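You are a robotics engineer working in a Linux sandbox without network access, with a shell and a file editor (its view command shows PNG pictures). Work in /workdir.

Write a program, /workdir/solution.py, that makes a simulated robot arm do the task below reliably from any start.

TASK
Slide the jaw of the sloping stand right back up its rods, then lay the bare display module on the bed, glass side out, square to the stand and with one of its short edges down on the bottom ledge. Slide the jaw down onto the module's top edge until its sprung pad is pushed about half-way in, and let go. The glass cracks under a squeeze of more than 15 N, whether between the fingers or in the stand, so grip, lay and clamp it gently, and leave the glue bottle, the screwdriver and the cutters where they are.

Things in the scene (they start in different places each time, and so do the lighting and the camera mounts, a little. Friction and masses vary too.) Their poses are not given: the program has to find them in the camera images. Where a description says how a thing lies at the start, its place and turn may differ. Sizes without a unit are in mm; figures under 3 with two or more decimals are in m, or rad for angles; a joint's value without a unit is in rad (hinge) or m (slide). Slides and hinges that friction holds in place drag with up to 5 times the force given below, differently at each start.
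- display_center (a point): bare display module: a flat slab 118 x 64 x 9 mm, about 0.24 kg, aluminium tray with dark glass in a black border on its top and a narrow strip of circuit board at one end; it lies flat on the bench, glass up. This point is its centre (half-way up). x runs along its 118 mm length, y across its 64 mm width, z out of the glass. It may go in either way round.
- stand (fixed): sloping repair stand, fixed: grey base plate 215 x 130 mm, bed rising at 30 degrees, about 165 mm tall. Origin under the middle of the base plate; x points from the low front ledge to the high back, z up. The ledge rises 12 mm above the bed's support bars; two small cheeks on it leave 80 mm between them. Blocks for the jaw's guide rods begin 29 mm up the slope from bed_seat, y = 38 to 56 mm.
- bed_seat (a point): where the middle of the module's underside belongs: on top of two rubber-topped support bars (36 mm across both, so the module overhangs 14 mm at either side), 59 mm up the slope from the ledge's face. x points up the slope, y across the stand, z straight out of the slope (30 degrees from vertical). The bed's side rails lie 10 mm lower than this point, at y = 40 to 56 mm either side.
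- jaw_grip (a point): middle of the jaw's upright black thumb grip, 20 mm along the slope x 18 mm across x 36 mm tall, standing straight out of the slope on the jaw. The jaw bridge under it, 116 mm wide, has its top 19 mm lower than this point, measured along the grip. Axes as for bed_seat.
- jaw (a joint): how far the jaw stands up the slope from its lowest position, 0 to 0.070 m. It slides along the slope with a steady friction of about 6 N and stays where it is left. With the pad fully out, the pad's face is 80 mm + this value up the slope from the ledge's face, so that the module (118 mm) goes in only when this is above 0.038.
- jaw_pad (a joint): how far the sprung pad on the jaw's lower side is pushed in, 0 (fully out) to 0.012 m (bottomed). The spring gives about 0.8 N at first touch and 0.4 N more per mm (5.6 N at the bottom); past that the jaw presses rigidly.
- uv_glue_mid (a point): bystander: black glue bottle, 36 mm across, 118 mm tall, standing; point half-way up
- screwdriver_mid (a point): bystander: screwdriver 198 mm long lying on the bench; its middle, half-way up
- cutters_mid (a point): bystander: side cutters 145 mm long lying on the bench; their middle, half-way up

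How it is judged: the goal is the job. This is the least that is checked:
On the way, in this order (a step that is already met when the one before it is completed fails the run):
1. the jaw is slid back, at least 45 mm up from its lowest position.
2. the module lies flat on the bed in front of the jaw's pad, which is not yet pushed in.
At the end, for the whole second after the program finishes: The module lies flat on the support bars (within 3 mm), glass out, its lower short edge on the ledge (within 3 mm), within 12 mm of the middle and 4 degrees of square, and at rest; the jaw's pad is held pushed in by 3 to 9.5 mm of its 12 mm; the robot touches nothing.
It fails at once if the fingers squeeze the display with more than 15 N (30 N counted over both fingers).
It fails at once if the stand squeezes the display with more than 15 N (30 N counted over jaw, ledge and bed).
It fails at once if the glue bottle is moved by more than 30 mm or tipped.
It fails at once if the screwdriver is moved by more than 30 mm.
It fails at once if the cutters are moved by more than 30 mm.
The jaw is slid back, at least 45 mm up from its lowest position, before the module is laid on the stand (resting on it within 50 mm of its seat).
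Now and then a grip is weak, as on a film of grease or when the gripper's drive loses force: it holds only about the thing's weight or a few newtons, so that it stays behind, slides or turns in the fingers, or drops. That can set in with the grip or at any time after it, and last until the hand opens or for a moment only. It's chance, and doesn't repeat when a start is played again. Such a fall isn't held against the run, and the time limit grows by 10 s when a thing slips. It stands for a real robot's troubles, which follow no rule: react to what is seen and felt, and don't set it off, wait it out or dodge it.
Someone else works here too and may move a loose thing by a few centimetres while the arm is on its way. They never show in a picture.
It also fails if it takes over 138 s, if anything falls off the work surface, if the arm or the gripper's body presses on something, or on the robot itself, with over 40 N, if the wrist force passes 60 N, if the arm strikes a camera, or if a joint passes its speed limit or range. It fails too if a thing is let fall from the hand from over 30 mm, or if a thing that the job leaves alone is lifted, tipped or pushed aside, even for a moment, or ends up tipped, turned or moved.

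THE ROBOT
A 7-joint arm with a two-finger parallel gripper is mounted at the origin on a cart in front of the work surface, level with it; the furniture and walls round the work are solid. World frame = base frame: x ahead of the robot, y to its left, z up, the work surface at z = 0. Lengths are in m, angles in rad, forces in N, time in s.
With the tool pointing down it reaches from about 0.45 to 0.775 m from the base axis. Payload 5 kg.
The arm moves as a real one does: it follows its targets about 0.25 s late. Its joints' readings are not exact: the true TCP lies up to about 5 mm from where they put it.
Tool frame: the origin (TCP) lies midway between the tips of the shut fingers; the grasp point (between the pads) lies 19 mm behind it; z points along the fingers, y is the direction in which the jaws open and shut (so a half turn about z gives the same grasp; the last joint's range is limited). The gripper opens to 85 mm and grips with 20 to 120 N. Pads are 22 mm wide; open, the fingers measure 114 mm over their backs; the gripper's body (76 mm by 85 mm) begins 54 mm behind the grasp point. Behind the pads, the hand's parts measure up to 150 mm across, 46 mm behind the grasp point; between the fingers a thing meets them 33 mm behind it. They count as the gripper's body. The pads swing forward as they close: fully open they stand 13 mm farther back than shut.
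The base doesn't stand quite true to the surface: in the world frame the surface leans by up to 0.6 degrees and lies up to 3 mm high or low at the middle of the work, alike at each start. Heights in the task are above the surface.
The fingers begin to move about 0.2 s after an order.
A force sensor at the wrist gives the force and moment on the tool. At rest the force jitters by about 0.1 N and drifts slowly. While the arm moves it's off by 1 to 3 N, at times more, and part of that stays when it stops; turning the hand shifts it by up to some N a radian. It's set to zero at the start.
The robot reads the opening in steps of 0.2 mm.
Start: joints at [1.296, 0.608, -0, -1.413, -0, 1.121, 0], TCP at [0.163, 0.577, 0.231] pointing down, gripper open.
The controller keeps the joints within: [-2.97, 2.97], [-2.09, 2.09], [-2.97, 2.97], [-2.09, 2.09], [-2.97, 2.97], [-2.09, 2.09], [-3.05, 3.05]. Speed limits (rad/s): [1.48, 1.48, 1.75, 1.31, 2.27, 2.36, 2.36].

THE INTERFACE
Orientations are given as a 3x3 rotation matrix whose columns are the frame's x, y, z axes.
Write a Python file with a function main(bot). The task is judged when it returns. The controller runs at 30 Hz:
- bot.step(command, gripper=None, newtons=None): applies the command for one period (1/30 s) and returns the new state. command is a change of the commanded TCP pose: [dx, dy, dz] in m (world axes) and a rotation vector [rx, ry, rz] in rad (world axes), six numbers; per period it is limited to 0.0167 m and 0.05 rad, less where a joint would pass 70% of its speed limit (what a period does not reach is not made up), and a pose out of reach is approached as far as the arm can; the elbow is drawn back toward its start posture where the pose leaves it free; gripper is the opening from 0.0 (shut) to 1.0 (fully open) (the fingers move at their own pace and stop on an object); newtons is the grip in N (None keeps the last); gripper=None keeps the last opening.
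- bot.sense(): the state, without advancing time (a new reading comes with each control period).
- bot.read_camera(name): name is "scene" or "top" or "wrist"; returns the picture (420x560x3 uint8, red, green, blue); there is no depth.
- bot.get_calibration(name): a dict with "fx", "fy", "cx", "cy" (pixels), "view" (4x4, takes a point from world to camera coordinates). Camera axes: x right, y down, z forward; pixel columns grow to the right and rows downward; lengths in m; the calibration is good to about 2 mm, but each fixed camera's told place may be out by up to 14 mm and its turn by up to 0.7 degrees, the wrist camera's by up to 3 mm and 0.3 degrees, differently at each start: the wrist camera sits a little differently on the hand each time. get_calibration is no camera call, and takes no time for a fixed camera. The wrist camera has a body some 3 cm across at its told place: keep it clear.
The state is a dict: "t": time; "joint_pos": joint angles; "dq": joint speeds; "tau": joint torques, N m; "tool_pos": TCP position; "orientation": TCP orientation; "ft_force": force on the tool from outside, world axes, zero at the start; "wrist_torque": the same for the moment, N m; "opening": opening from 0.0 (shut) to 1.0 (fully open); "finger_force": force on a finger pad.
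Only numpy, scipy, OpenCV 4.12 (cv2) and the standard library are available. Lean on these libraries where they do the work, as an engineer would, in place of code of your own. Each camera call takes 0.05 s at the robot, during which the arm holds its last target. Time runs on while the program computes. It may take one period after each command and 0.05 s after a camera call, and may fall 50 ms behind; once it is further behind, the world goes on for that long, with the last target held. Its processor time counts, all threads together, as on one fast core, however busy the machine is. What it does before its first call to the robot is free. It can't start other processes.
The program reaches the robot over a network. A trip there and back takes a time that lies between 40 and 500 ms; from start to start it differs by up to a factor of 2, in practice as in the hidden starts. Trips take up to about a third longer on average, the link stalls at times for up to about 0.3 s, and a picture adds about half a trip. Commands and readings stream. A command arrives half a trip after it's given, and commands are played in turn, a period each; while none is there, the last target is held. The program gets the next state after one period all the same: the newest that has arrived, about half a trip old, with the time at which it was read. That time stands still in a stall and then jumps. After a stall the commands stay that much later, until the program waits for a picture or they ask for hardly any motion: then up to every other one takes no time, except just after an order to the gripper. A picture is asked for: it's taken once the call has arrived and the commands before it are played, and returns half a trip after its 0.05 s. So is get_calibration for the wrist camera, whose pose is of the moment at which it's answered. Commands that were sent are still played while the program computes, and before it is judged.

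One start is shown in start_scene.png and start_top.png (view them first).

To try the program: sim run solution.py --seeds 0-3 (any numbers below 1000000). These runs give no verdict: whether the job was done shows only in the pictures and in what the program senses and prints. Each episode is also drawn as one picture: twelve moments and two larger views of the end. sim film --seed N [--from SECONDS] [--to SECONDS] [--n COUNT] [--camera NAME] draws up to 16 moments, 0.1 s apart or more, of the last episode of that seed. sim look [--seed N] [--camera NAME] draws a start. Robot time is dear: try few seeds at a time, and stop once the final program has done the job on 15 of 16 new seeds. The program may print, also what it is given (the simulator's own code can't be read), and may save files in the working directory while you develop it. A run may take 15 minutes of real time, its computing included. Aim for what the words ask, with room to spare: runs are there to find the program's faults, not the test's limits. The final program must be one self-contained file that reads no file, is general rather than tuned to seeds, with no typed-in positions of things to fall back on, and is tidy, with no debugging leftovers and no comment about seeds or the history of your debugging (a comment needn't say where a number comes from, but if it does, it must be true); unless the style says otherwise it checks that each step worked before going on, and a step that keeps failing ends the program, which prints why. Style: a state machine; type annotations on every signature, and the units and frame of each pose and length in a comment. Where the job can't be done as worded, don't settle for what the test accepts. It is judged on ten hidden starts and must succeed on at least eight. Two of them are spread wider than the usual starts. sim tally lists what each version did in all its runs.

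View /workdir/start_scene.png

View /workdir/start_top.png

```bash
cd /workdir; ls -la; sim --help; nproc; python3 -c "import cv2,scipy,numpy;print(cv2.__version__,scipy.__version__,numpy.__version__)"
```

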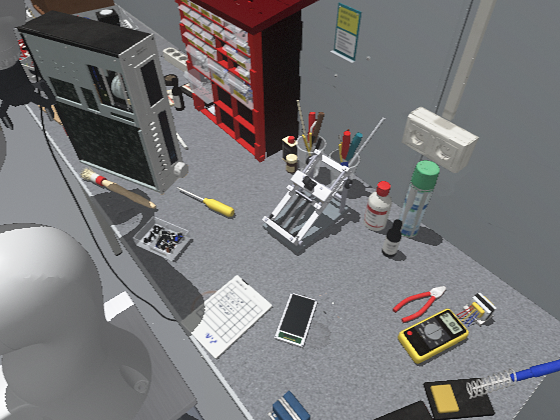

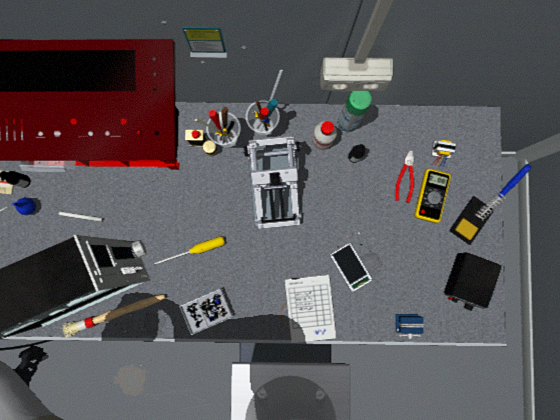

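```text
total 820
drwxr-xr-x  3 agent agent   4096 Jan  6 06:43 .
drwxr-xr-x 23 root  root    4096 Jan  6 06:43 ..
drwxr-xr-x  2 agent agent   4096 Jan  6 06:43 pics
-rw-r--r--  1 agent agent 401045 Jan  1  1970 start_scene.png
-rw-r--r--  1 agent agent 425182 Jan  1  1970 start_top.png
usage: sim [-h] {run,look,film,tally} ...

positional arguments:
  {run,look,film,tally}

options:
  -h, --help            show this help message and exit
4
4.12.0 1.16.1 2.3.5
```

```bash
cd /workdir; for c in run look film tally; do sim $c --help; done; ls pics; sim look --seed 1; sim look --seed 2 --camera top; ls pics
```

```text
usage: sim run [-h] [--seeds SEEDS] [--film] program

positional arguments:
  program

options:
  -h, --help     show this help message and exit
  --seeds SEEDS
  --film
usage: sim look [-h] [--seed SEED] [--camera CAMERA]

options:
  -h, --help       show this help message and exit
  --seed SEED
  --camera CAMERA
usage: sim film [-h] [--seed SEED] [--from START] [--to STOP] [--n N]
                [--camera CAMERA]

options:
  -h, --help       show this help message and exit
  --seed SEED
  --from START
  --to STOP
  --n N
  --camera CAMERA
usage: sim tally [-h] [program]

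positional arguments:
  program

options:
  -h, --help  show this help message and exit
picture: /workdir/pics/look_1.png
picture: /workdir/pics/look_2.png
look_1.png
look_2.png
```

```bash
cd /workdir; for s in 1 2 3 4 5 6 7 8 9 10 11 12; do sim look --seed $s --camera top >/dev/null; cp pics/look_$s.png pics/top_$s.png;  sim look --seed $s --camera scene >/dev/null; cp pics/look_$s.png pics/scene_$s.png; done; python3 -c "
import cv2,numpy as np
for c in ['top','scene']:
  im=[cv2.imread(f'pics/{c}_{s}.png') for s in range(1,13)]
  print(im[0].shape)
  cv2.imwrite(f'pics/m_{c}.png',np.vstack([np.hstack(im[i:i+3]) for i in range(0,12,3)]))
"
```

View /workdir/pics/m_top.png

View /workdir/pics/m_scene.png

```text
(420, 560, 3)
(420, 560, 3)
```

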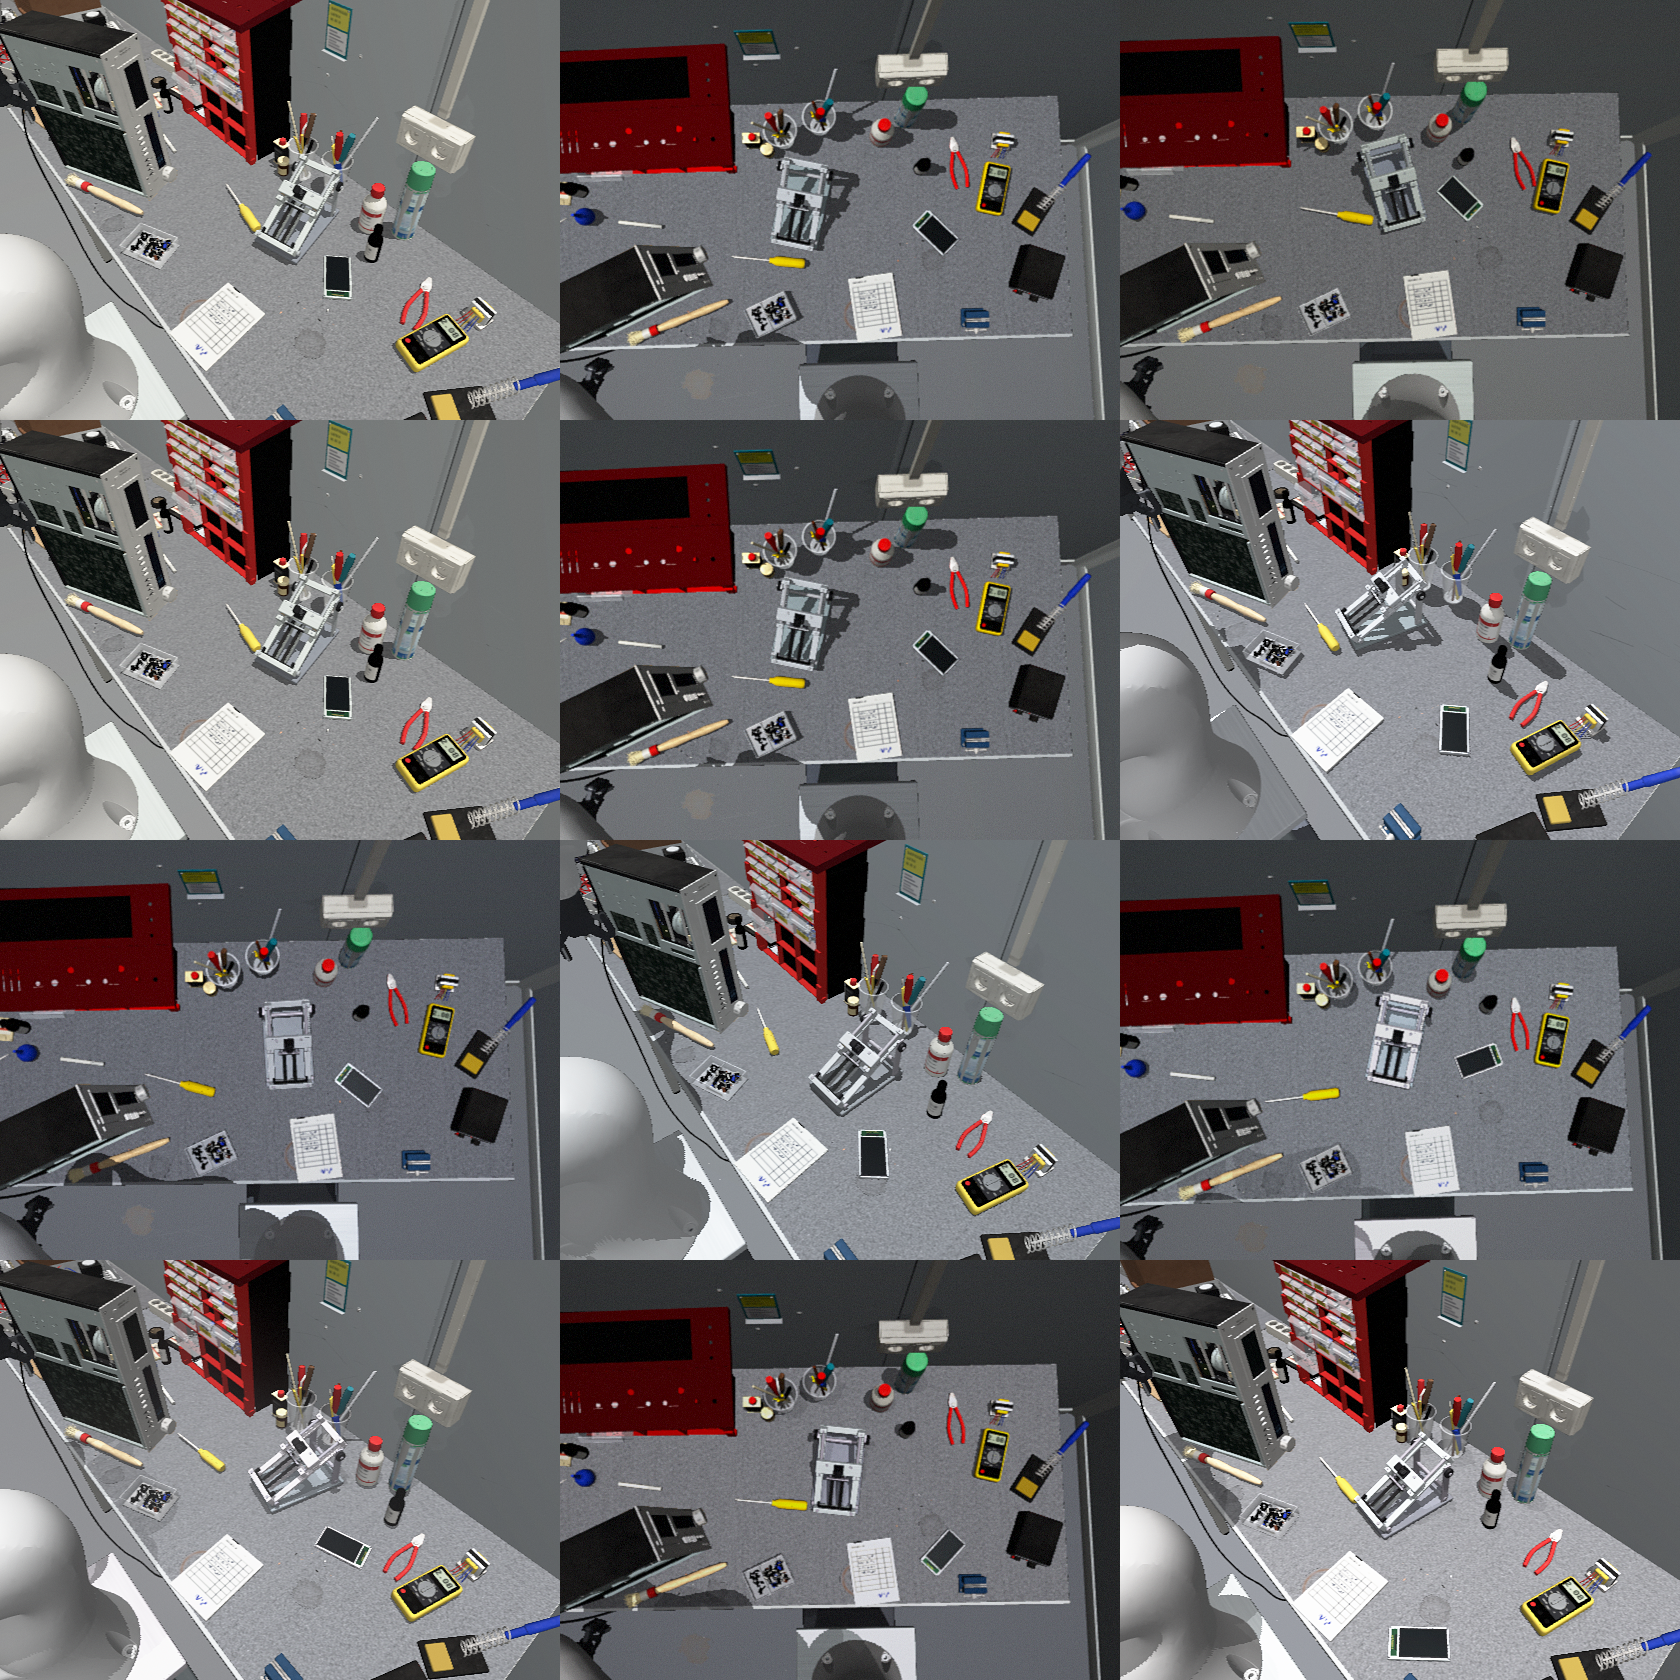

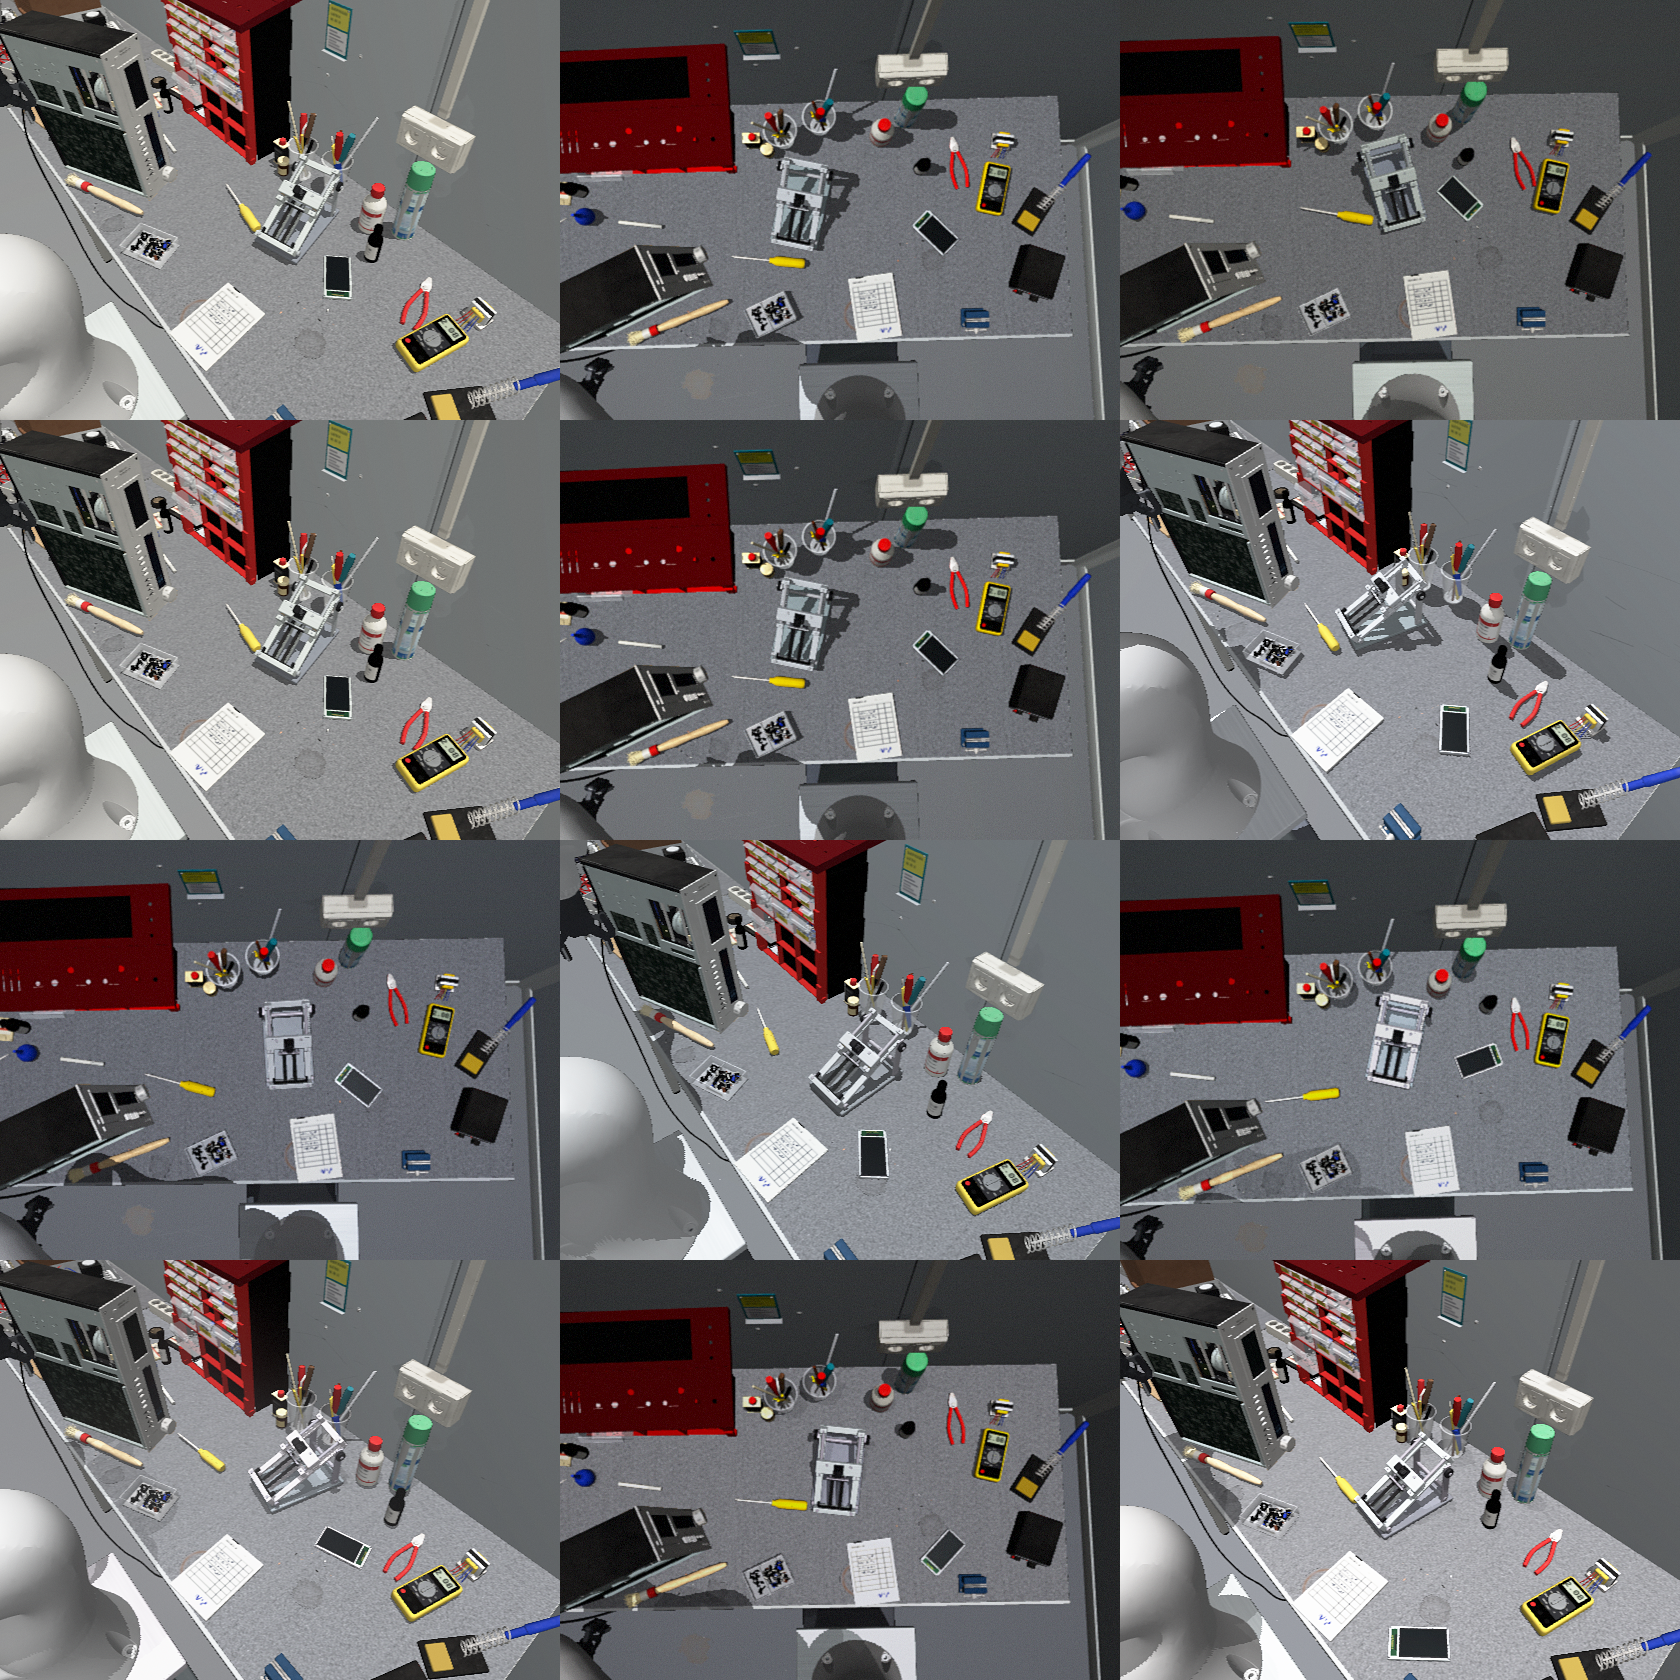

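```bash
cd /workdir; rm pics/top_* pics/scene_*; ls pics; mkdir -p dev data; cat > dev/p0.py <<'E'
import numpy as np, pickle, time
def main(bot):
    s=bot.sense(); print(s)
    out={}
    for c in ['top','scene','wrist']:
        out[c]=(bot.read_camera(c),bot.get_calibration(c)); print(c,out[c][1], bot.sense()['t'])
    out['s']=bot.sense()
    for i in range(10):
        s=bot.step([0]*6); print(s['t'])
    pickle.dump(out,open('/workdir/data/p0.pkl','wb'))
E
sim run dev/p0.py --seeds 0
```

```text
look_1.png
look_10.png
look_11.png
look_12.png
look_13.png
look_14.png
look_15.png
look_16.png
look_17.png
look_18.png
look_19.png
look_2.png
look_20.png
look_21.png
look_22.png
look_23.png
look_24.png
look_25.png
look_26.png
look_3.png
look_4.png
look_5.png
look_6.png
look_7.png
look_8.png
look_9.png
m_scene.png
m_top.png
seed 0: ran (4.38 s)
  peaks (forces smoothed over 0.04 s; joint_speed as a share of its limit): {'wrist_N': 0.03, 'joint_speed': 0.0}
  printed:
    {'t': 0.0, 'joint_pos': array([ 1.29598858e+00,  6.07793776e-01,  2.18772468e-05, -1.41319521e+00,
            1.51499628e-08,  1.12057155e+00,  2.15126825e-05]), 'dq': array([-1.04749417e-03, -1.29394643e-04, -1.02475580e-03,  6.65487321e-05,
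            1.72932823e-04,  9.37604229e-04,  1.70477869e-05]), 'tau': array([ 4.35792464e-01, -5.82294504e+01, -2.98926013e-01,  2.38596200e+01,
           -6.21224865e-01,  1.16576453e-02,  7.11423579e-03]), 'tool_pos': array([0.162805  , 0.577489  , 0.23132655]), 'orientation': array([[ 2.71365333e-01,  9.62476419e-01, -3.32303082e-06],
           [ 9.62476418e-01, -2.71365332e-01,  3.43049113e-05],
           [ 3.21159128e-05, -1.25075025e-05, -9.99999999e-01]]), 'ft_force': array([0., 0., 0.]), 'wrist_torque': array([-0.00182892, -0.00118301, -0.00275098]), 'finger_force': 0.0, 'opening': 1.0004683840749415}
    top {'fx': 527.7999997103498, 'fy': 527.7999997103498, 'cx': 273.98463574427194, 'cy': 212.36167312769354, 'view': array([[-0.00302943, -0.99998176,  0.00522523,  0.06786932],
           [-0.99655232,  0.00258573, -0.08292641,  0.58005277],
           [ 0.08291139, -0.00545843, -0.99654197,  1.38081775],
           [ 0.        ,  0.        ,  0.        ,  1.        ]])} 0.4917
    scene {'fx': 410.7604301482989, 'fy': 410.7604301482989, 'cx': 281.00538314935255, 'cy': 202.49176314819016, 'view': array([[ 0.75262156, -0.65809098, -0.02184144, -0.38180489],
           [-0.48926628, -0.53673163, -0.68741375,  0.36162414],
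           [ 0.44065779,  0.52804869, -0.72593753,  0.81284295],
           [ 0.        ,  0.        ,  0.        ,  1.        ]])} 1.225
    wrist {'fx': 300.98405900516394, 'fy': 300.98405900516394, 'cx': 279.856912174923, 'cy': 210.34779368152553, 'view': array([[ 9.62396918e-01, -2.71647109e-01,  1.45194848e-04,
             2.67741191e-03],
           [-2.57928201e-01, -9.13625316e-01,  3.14263943e-01,
             5.28864852e-01],
           [-8.52362380e-02, -3.02484100e-01, -9.49335638e-01,
             5.68817895e-01],
           [ 0.00000000e+00,  0.00000000e+00,  0.00000000e+00,
             1.00000000e+00]])} 2.3333
    2.3667
    2.4
    2.4333
    2.4833
    2.5167
    2.55
    2.5833
    2.6167
    2.6333
    2.6417
seed 0 drawn, picture: /workdir/pics/film_1_0.png
1 run
```

```bash
cd /workdir; python3 -c "
import pickle,cv2,numpy as np
np.set_printoptions(precision=4,suppress=True)
o=pickle.load(open('data/p0.pkl','rb'))
s=o['s'];T=np.eye(4);T[:3,:3]=s['orientation'];T[:3,3]=s['tool_pos']
print(np.linalg.inv(T)@np.linalg.inv(o['wrist'][1]['view']))
for c in ['top','scene']:print(np.linalg.inv(o[c][1]['view']))
cv2.imwrite('pics/w.png',cv2.resize(o['wrist'][0][...,::-1],None,fx=2,fy=2))
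cv2.imwrite('pics/t.png',cv2.resize(o['top'][0][100:320,150:430,::-1],None,fx=4,fy=4,interpolation=cv2.INTER_CUBIC))
"
```

View /workdir/pics/w.png

View /workdir/pics/t.png

View /workdir/pics/film_1_0.png

```text
[[-0.0003 -0.9493 -0.3143  0.0808]
 [ 1.     -0.0004  0.     -0.0025]
 [-0.0001 -0.3143  0.9493 -0.1425]
 [ 0.      0.      0.      1.    ]]
[[-0.003  -0.9966  0.0829  0.4638]
 [-1.      0.0026 -0.0055  0.0739]
 [ 0.0052 -0.0829 -0.9965  1.4238]
 [ 0.      0.      0.      1.    ]]
[[ 0.7526 -0.4893  0.4407  0.1061]
 [-0.6581 -0.5367  0.528  -0.4864]
 [-0.0218 -0.6874 -0.7259  0.8303]
 [ 0.      0.      0.      1.    ]]
```

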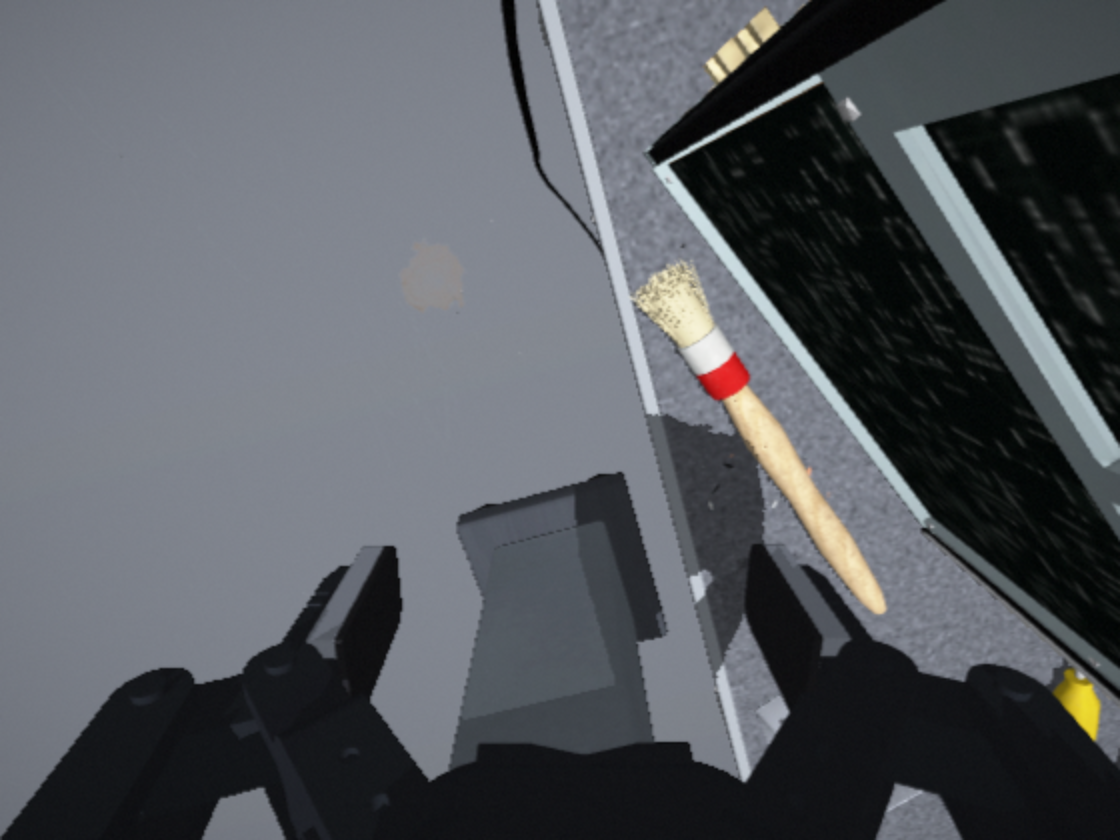

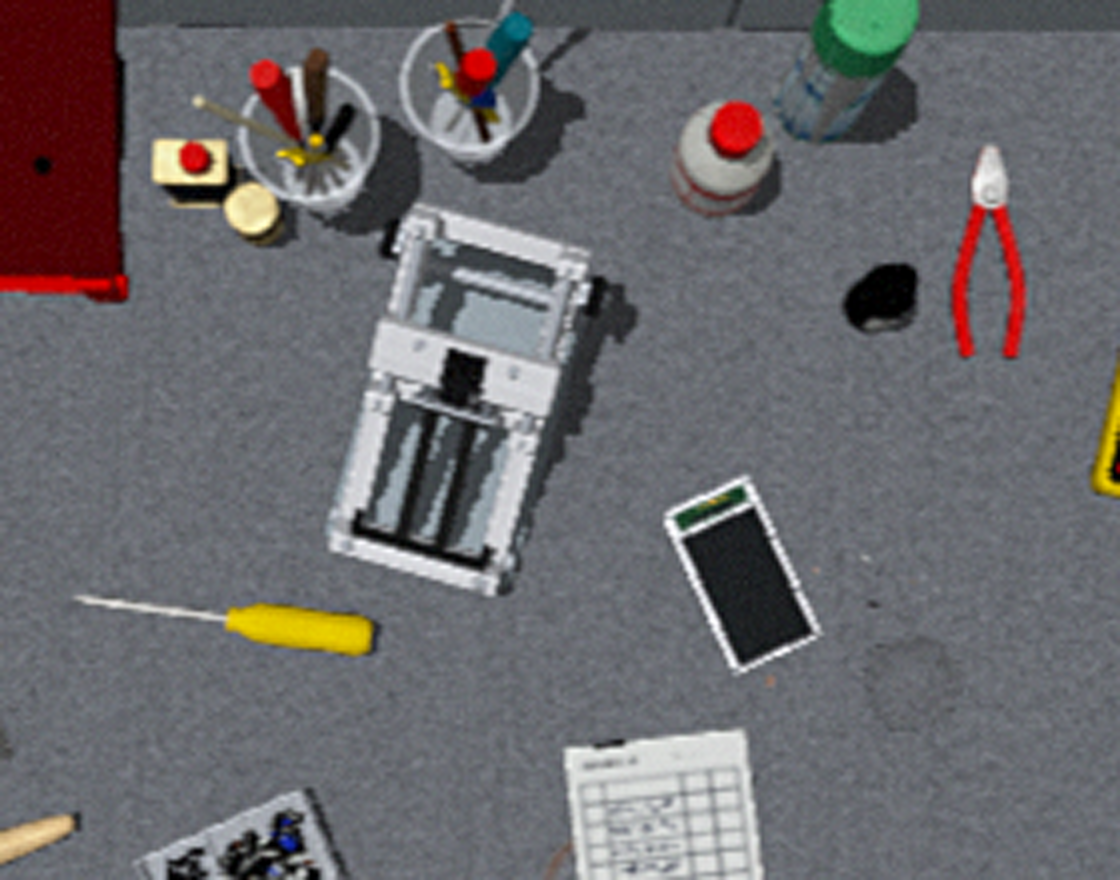

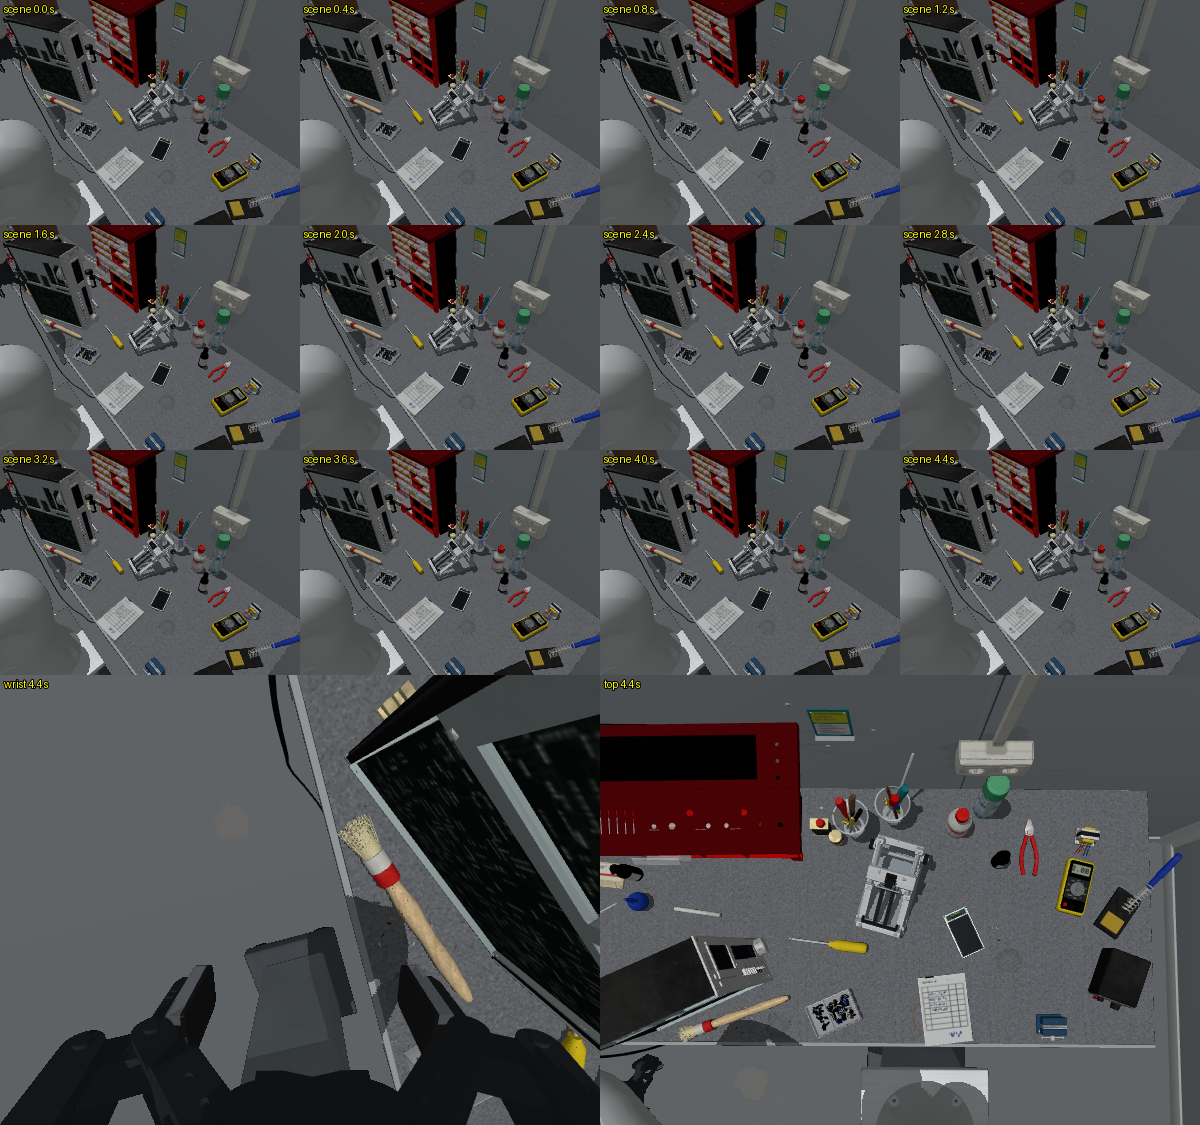

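```bash
cd /workdir; cat > dev/g.py <<'E'
import numpy as np, pickle, cv2
from scipy.spatial.transform import Rotation as Rot
np.set_printoptions(precision=4,suppress=True,linewidth=150)
def ray(cal,uv):
    T=np.linalg.inv(cal['view']); d=T[:3,:3]@np.array([(uv[0]-cal['cx'])/cal['fx'],(uv[1]-cal['cy'])/cal['fy'],1]); return T[:3,3],d/np.linalg.norm(d)
def onz(cal,uv,z):
    o,d=ray(cal,uv); return o+d*(z-o[2])/d[2]
def tri(obs):
    A=np.zeros((3,3));b=np.zeros(3)
    for c,uv in obs:
        o,d=ray(c,uv);M=np.eye(3)-np.outer(d,d);A+=M;b+=M@o
    return np.linalg.solve(A,b)
def proj(cal,P):
    P=np.atleast_2d(P);Q=P@cal['view'][:3,:3].T+cal['view'][:3,3]
    return np.c_[Q[:,0]/Q[:,2]*cal['fx']+cal['cx'],Q[:,1]/Q[:,2]*cal['fy']+cal['cy']]
def fk(q,L=0.126):
    R=np.eye(3);p=np.zeros(3);out=[]
    for a,ax,l in zip(q,['z','y','z','-y','z','y','z'],[.36,0,.42,0,.4,0,L]):
        R=R@Rot.from_euler(ax[-1],-a if ax[0]=='-' else a).as_matrix();p=p+R[:,2]*l;out.append(p)
    return out,R
E
python3 -c "
from dev.g import *
o=pickle.load(open('data/p0.pkl','rb'));s=o['s']
P,R=fk(s['joint_pos']);print(np.array(P),R,s['tool_pos'])
t=o['top'][1];c=o['scene'][1]
f=lambda x,y:(150+x/4,100+y/4)
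print('ledge',onz(t,f(420,550),.04),'grip',onz(t,f(463,370),.14),'back',onz(t,f(505,235),.16),'mod',onz(t,f(742,575),.009))
cv2.imwrite('pics/t.png',np.vstack([cv2.resize(o[k][0][...,::-1],None,fx=2,fy=2) for k in ['top','scene']]))
"
```

View /workdir/pics/t.png

```text
[[0.     0.     0.36  ]
 [0.     0.     0.36  ]
 [0.0651 0.2308 0.7048]
 [0.0651 0.2308 0.7048]
 [0.1628 0.5775 0.5307]
 [0.1628 0.5775 0.5307]
 [0.1628 0.5775 0.4047]] [[-0.2713 -0.9625  0.    ]
 [-0.9625  0.2713 -0.    ]
 [ 0.     -0.     -1.    ]] [0.1628 0.5775 0.2313]
ledge [0.5129 0.1163 0.04  ] grip [0.6194 0.0869 0.14  ] back [0.6993 0.0611 0.16  ] mod [ 0.4967 -0.0983  0.009 ]
```

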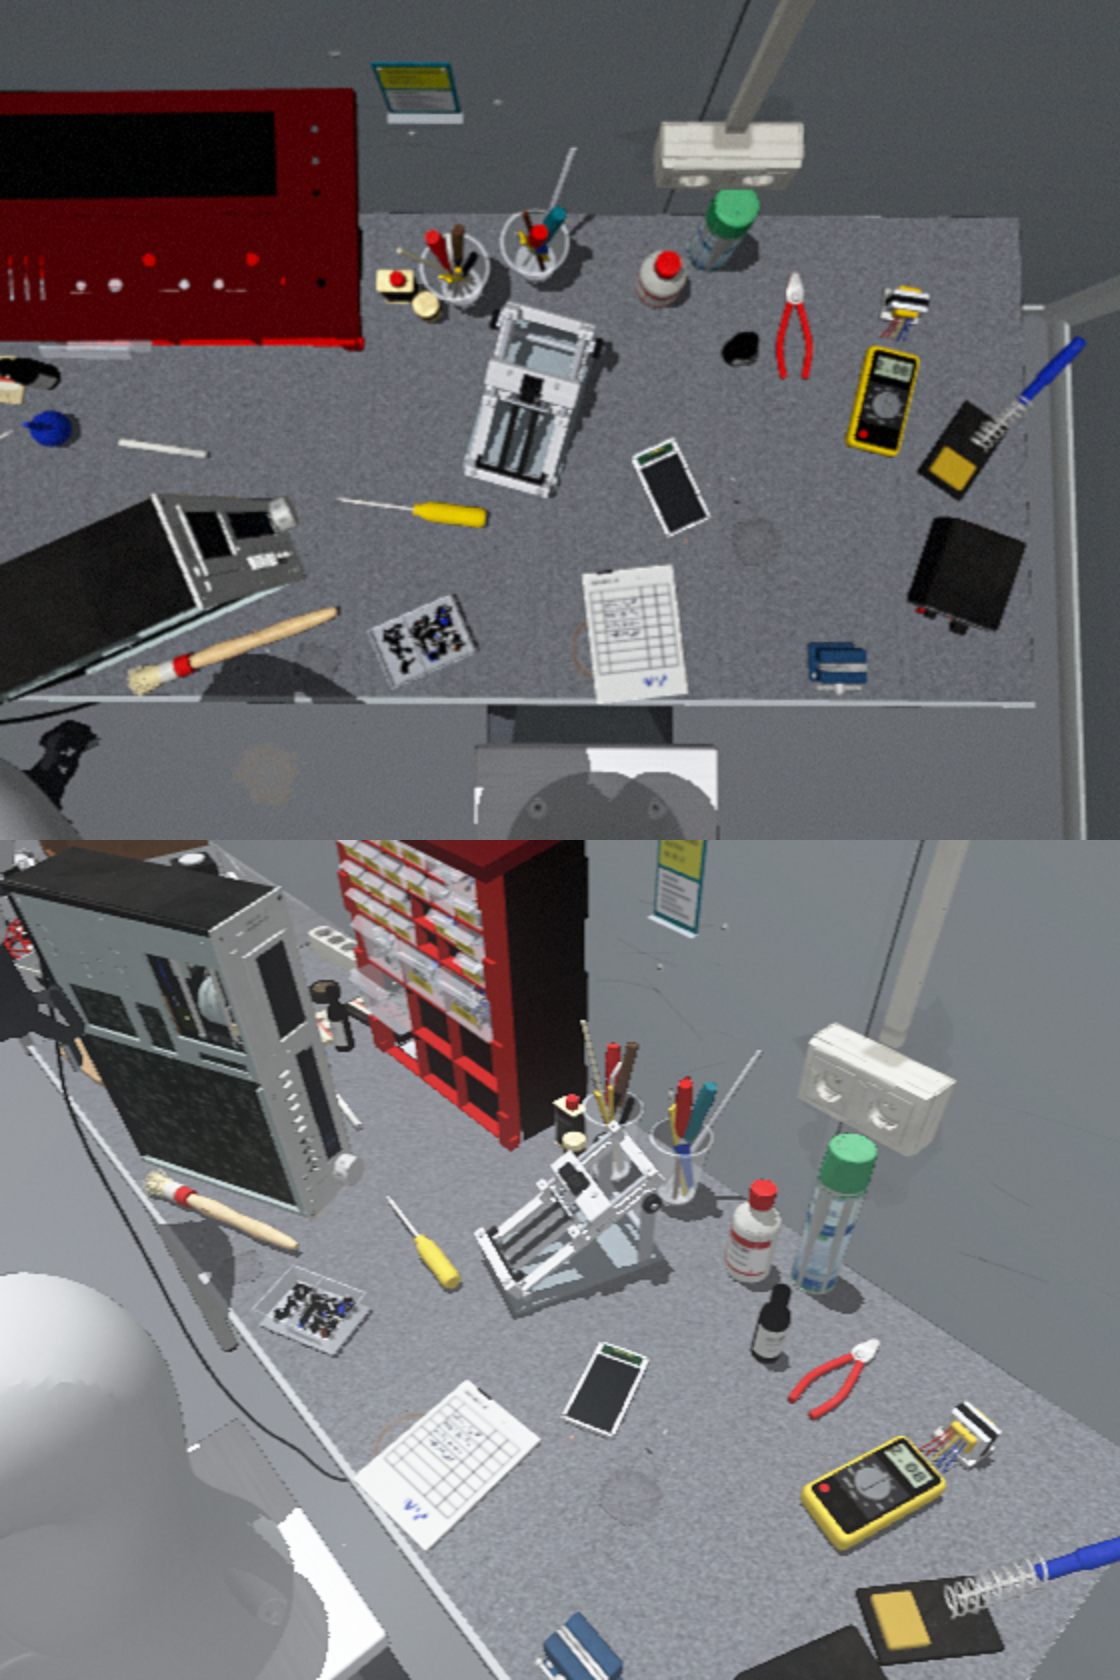

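```bash
cd /workdir; python3 -c "
from dev.g import *
o=pickle.load(open('data/p0.pkl','rb'))
t=o['top'][1];c=o['scene'][1]
for n,a,b in [('pc',(153,497),(280,888)),('pc',(200,610),(213,930)),('rod',(573,150),(760,1052)),('can',(737,205),(853,1150)),('redcap',(668,265),(763,1188)),('glue',(745,340),(782,1290)),('sock',(800,160),(915,1130)),('stick',(400,250),(584,1022)),('cab',(358,343),(512,1142))]:
  print(n,tri([(t,np.array(a)/2),(c,(np.array(b)-[0,840])/2)]))
print(onz(t,(300/2,575/2),0),onz(t,(500/2,215/2),0),onz(t,(500/2,700/2),0))
"
```

```text
pc [0.4776 0.4373 0.437 ]
pc [0.3742 0.3904 0.4379]
rod [0.8836 0.037  0.2289]
can [ 0.82   -0.1534  0.2194]
redcap [ 0.7669 -0.0813  0.1449]
glue [ 0.6809 -0.1832  0.1094]
sock [ 0.8514 -0.2089  0.2662]
stick [0.7628 0.2372 0.2342]
cab [0.6899 0.3228 0.016 ]
[0.3816 0.398  0.    ] [0.872  0.1312 0.    ] [0.2166 0.1307 0.    ]
```

```bash
cd /workdir; cat > dev/lib.py <<'E'
import numpy as np, pickle
from scipy.spatial.transform import Rotation as Rot
np.set_printoptions(precision=4,suppress=True,linewidth=150)
def tool(yaw,tilt=0,roll=0):
    return Rot.from_euler('ZYX',[yaw,-tilt,roll],degrees=True).as_matrix()@np.diag([1,-1,-1.])
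class A:
    def __init__(s,bot):
        s.b=bot;s.s=bot.sense();s.p=s.s['tool_pos'].copy();s.R=s.s['orientation'].copy();s.log=[];s.pics=[];s.tag='';s.g=1
    def step(s,d=np.zeros(6),g=None,n=None):
        s.s=s.b.step(list(d),g,n);s.p=s.p+d[:3];s.R=Rot.from_rotvec(d[3:]).as_matrix()@s.R
        if g is not None:s.g=g
        s.log.append(dict(s.s,cp=s.p,cR=s.R,tag=s.tag,g=s.g))
    def wait(s,t):
        for i in range(int(t*30)):s.step()
    def move(s,p,R=None,v=.2,w=.6):
        R=s.R if R is None else R
        d=np.r_[np.array(p)-s.p,Rot.from_matrix(R@s.R.T).as_rotvec()]
        T=max(np.linalg.norm(d[:3])/v,np.linalg.norm(d[3:])/w,.3)*1.5;n=int(T*30)+1
        u=np.linspace(0,1,n+1);u=u*u*(3-2*u)
        for k in np.diff(u):s.step(d*k)
    def pic(s,name='wrist'):
        s.wait(.7);im=s.b.read_camera(name);c=s.b.get_calibration(name);s.step();s.pics.append((im,c,s.s))
        print(len(s.pics)-1,round(s.s['t'],1),'err',(s.s['tool_pos']-s.p)*1e3,Rot.from_matrix(s.s['orientation']@s.R.T).as_rotvec(True),'q',s.s['joint_pos'].round(2),'F',s.s['ft_force'].round(1))
    def save(s,f):pickle.dump((s.log,s.pics),open('/workdir/data/'+f+'.pkl','wb'))
E
(cat dev/lib.py; cat <<'E'
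def main(bot):
    a=A(bot)
    a.move([.14,.50,.52],v=.25);a.move([.5,.1,.48],tool(0),v=.3)
    a.move([.55,.1,.30],tool(-16));a.pic()
    a.move([.58,.09,.22],tool(-16,15));a.pic()
    a.move([.53,.11,.15],tool(-16,15));a.pic()
    a.move([.64,.08,.22],tool(-16,15));a.pic()
    a.move([.58,.09,.22],tool(-16,30));a.pic()
    a.move([.58,.09,.24],tool(-16,0));a.pic()
    a.move([.58,.04,.22],tool(-16,10,25));a.pic()
    a.move([.60,.14,.22],tool(-16,10,-25));a.pic()
    a.move([.58,.09,.24],tool(74,0,0));a.pic()
    a.move([.58,.09,.24],tool(-16,0));a.move([.57,.05,.24],tool(-106,0,0));a.pic()
    a.move([.50,-.1,.22],tool(0,0));a.pic()
    a.move([.49,-.1,.1],tool(25,-15));a.pic()
    a.move([.49,-.1,.05],tool(25,-15));a.pic()
    for g in [.8,.75,0]:
        a.step(g=g,n=20);a.wait(1);a.pic();print(a.s['opening'],a.s['finger_force'])
    a.save('p1')
E
) > dev/p1.py; sim run dev/p1.py --seeds 0
python3 -c "
from dev.g import *
l,p=pickle.load(open('data/p1.pkl','rb'))
im=[x[0][...,::-1] for x in p]
cv2.imwrite('pics/t.png',np.vstack([np.hstack(im[i:i+4]) for i in range(0,16,4)]))"
```

View /workdir/pics/t.png

```text
seed 0: stopped at 27.72 s: the arm or the gripper's body pressed on something with over 40 N (arm wrist2 on faceplate_c2) (27.72 s)
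  peaks (forces smoothed over 0.04 s; joint_speed as a share of its limit): {'wrist_N': 6.28, 'joint_speed': 0.57}
  printed:
    0 8.2 err [ 0.0076 -0.0172 -0.0074] [-0.      0.002   0.0007] q [ 0.3   0.46 -0.17 -1.47  0.08  1.22  0.4 ] F [ 4.3 -5.5  0.1]
    1 10.8 err [ 0.0086  0.0135 -0.0029] [0.0012 0.0011 0.0028] q [ 0.34  0.47 -0.16 -1.71 -0.07  0.74  0.53] F [ 3.8 -5.6  1.4]
    2 13.4 err [ 0.0044 -0.0097 -0.0099] [-0.0005  0.0025  0.0018] q [ 0.41  0.5  -0.16 -1.89 -0.12  0.54  0.65] F [ 3.9 -5.4  1.5]
    3 16.4 err [-0.0033  0.0014 -0.0191] [0.0002 0.0044 0.0017] q [ 0.25  0.58 -0.1  -1.52 -0.08  0.81  0.5 ] F [ 3.7 -5.5  1.1]
    4 18.9 err [ 0.0091 -0.018   0.0006] [-0.0008  0.0013  0.0008] q [ 0.56  0.41 -0.33 -1.92 -0.37  0.41  0.88] F [ 3.6 -5.5  2.4]
    5 22.1 err [ 0.0131 -0.0104 -0.0013] [0.0009 0.0007 0.001 ] q [ 0.17  0.57 -0.03 -1.45  0.02  1.12  0.42] F [ 3.8 -5.4 -0.1]
    6 25.3 err [ 0.0085 -0.0092  0.0086] [-0.0006  0.0006  0.0026] q [-0.31  0.48  0.22 -1.77  0.47  0.72 -0.21] F [ 3.9 -5.4  1.5]
seed 0 drawn, picture: /workdir/pics/film_2_0.png
1 run
Traceback (most recent call last):
  File "<string>", line 3, in <module>
    l,p=pickle.load(open('data/p1.pkl','rb'))
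                    ~~~~^^^^^^^^^^^^^^^^^^^^
FileNotFoundError: [Errno 2] No such file or directory: 'data/p1.pkl'
```

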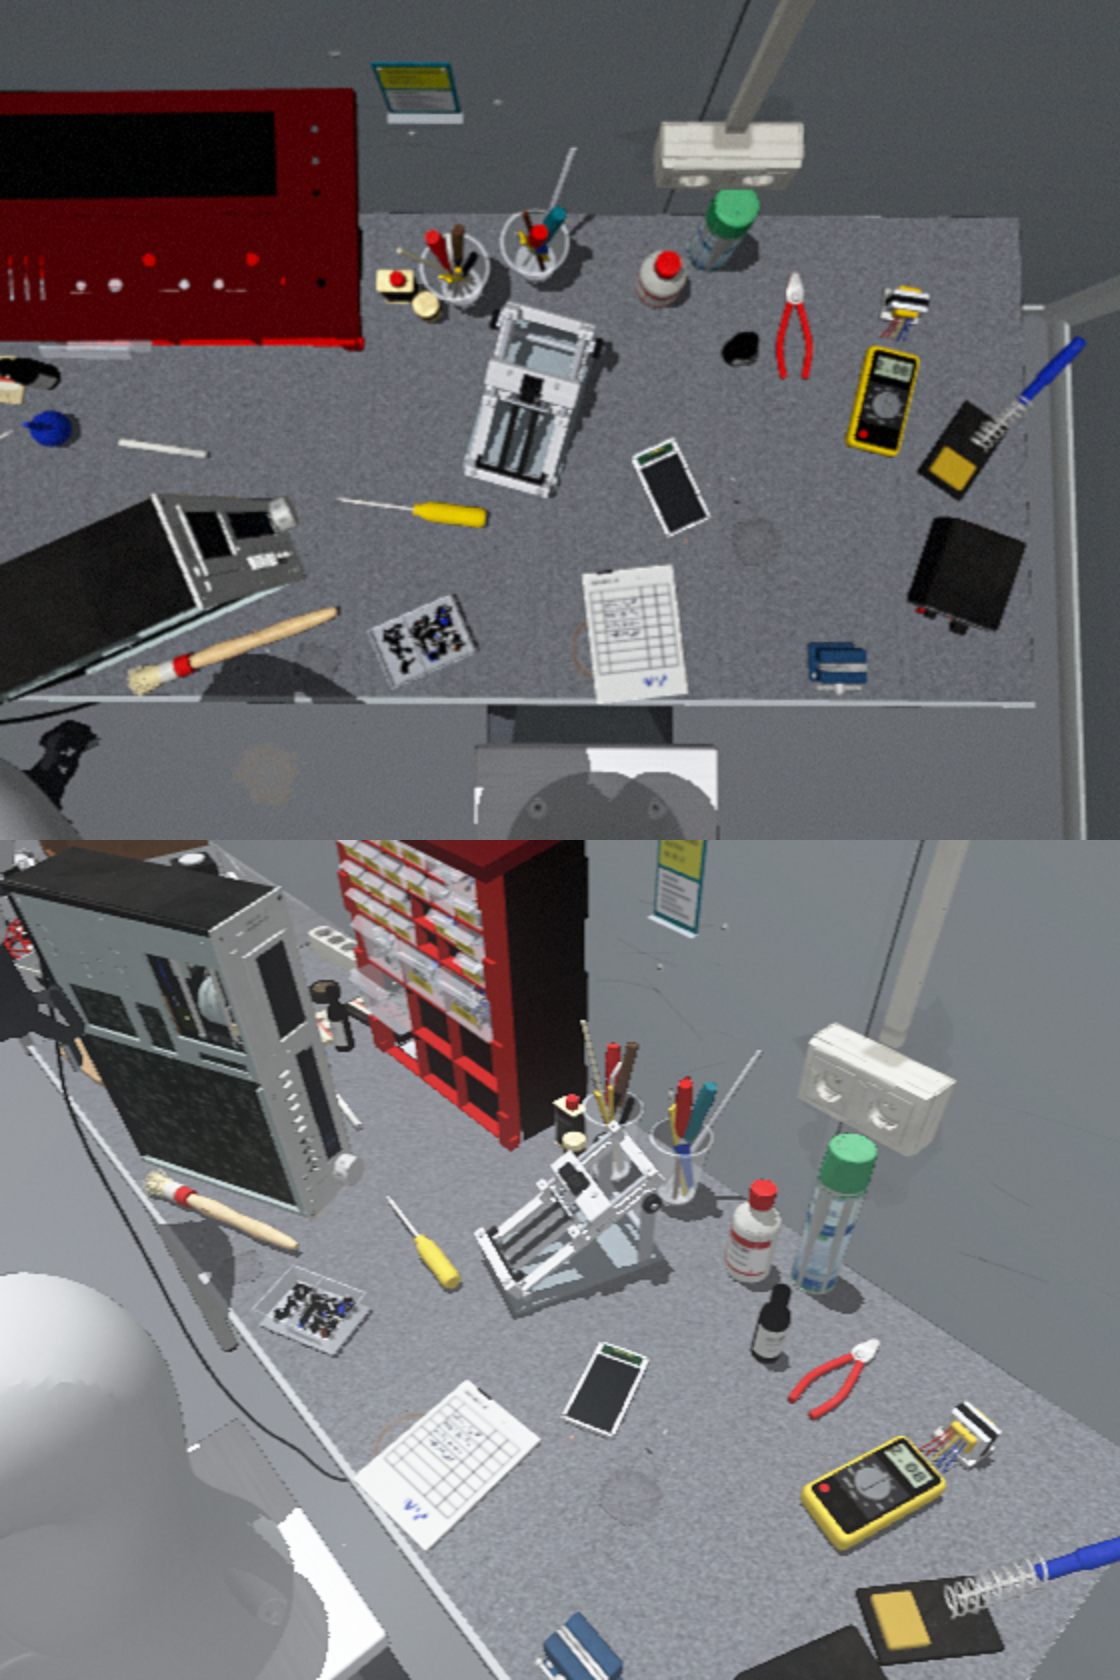

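View /workdir/pics/film_2_0.png

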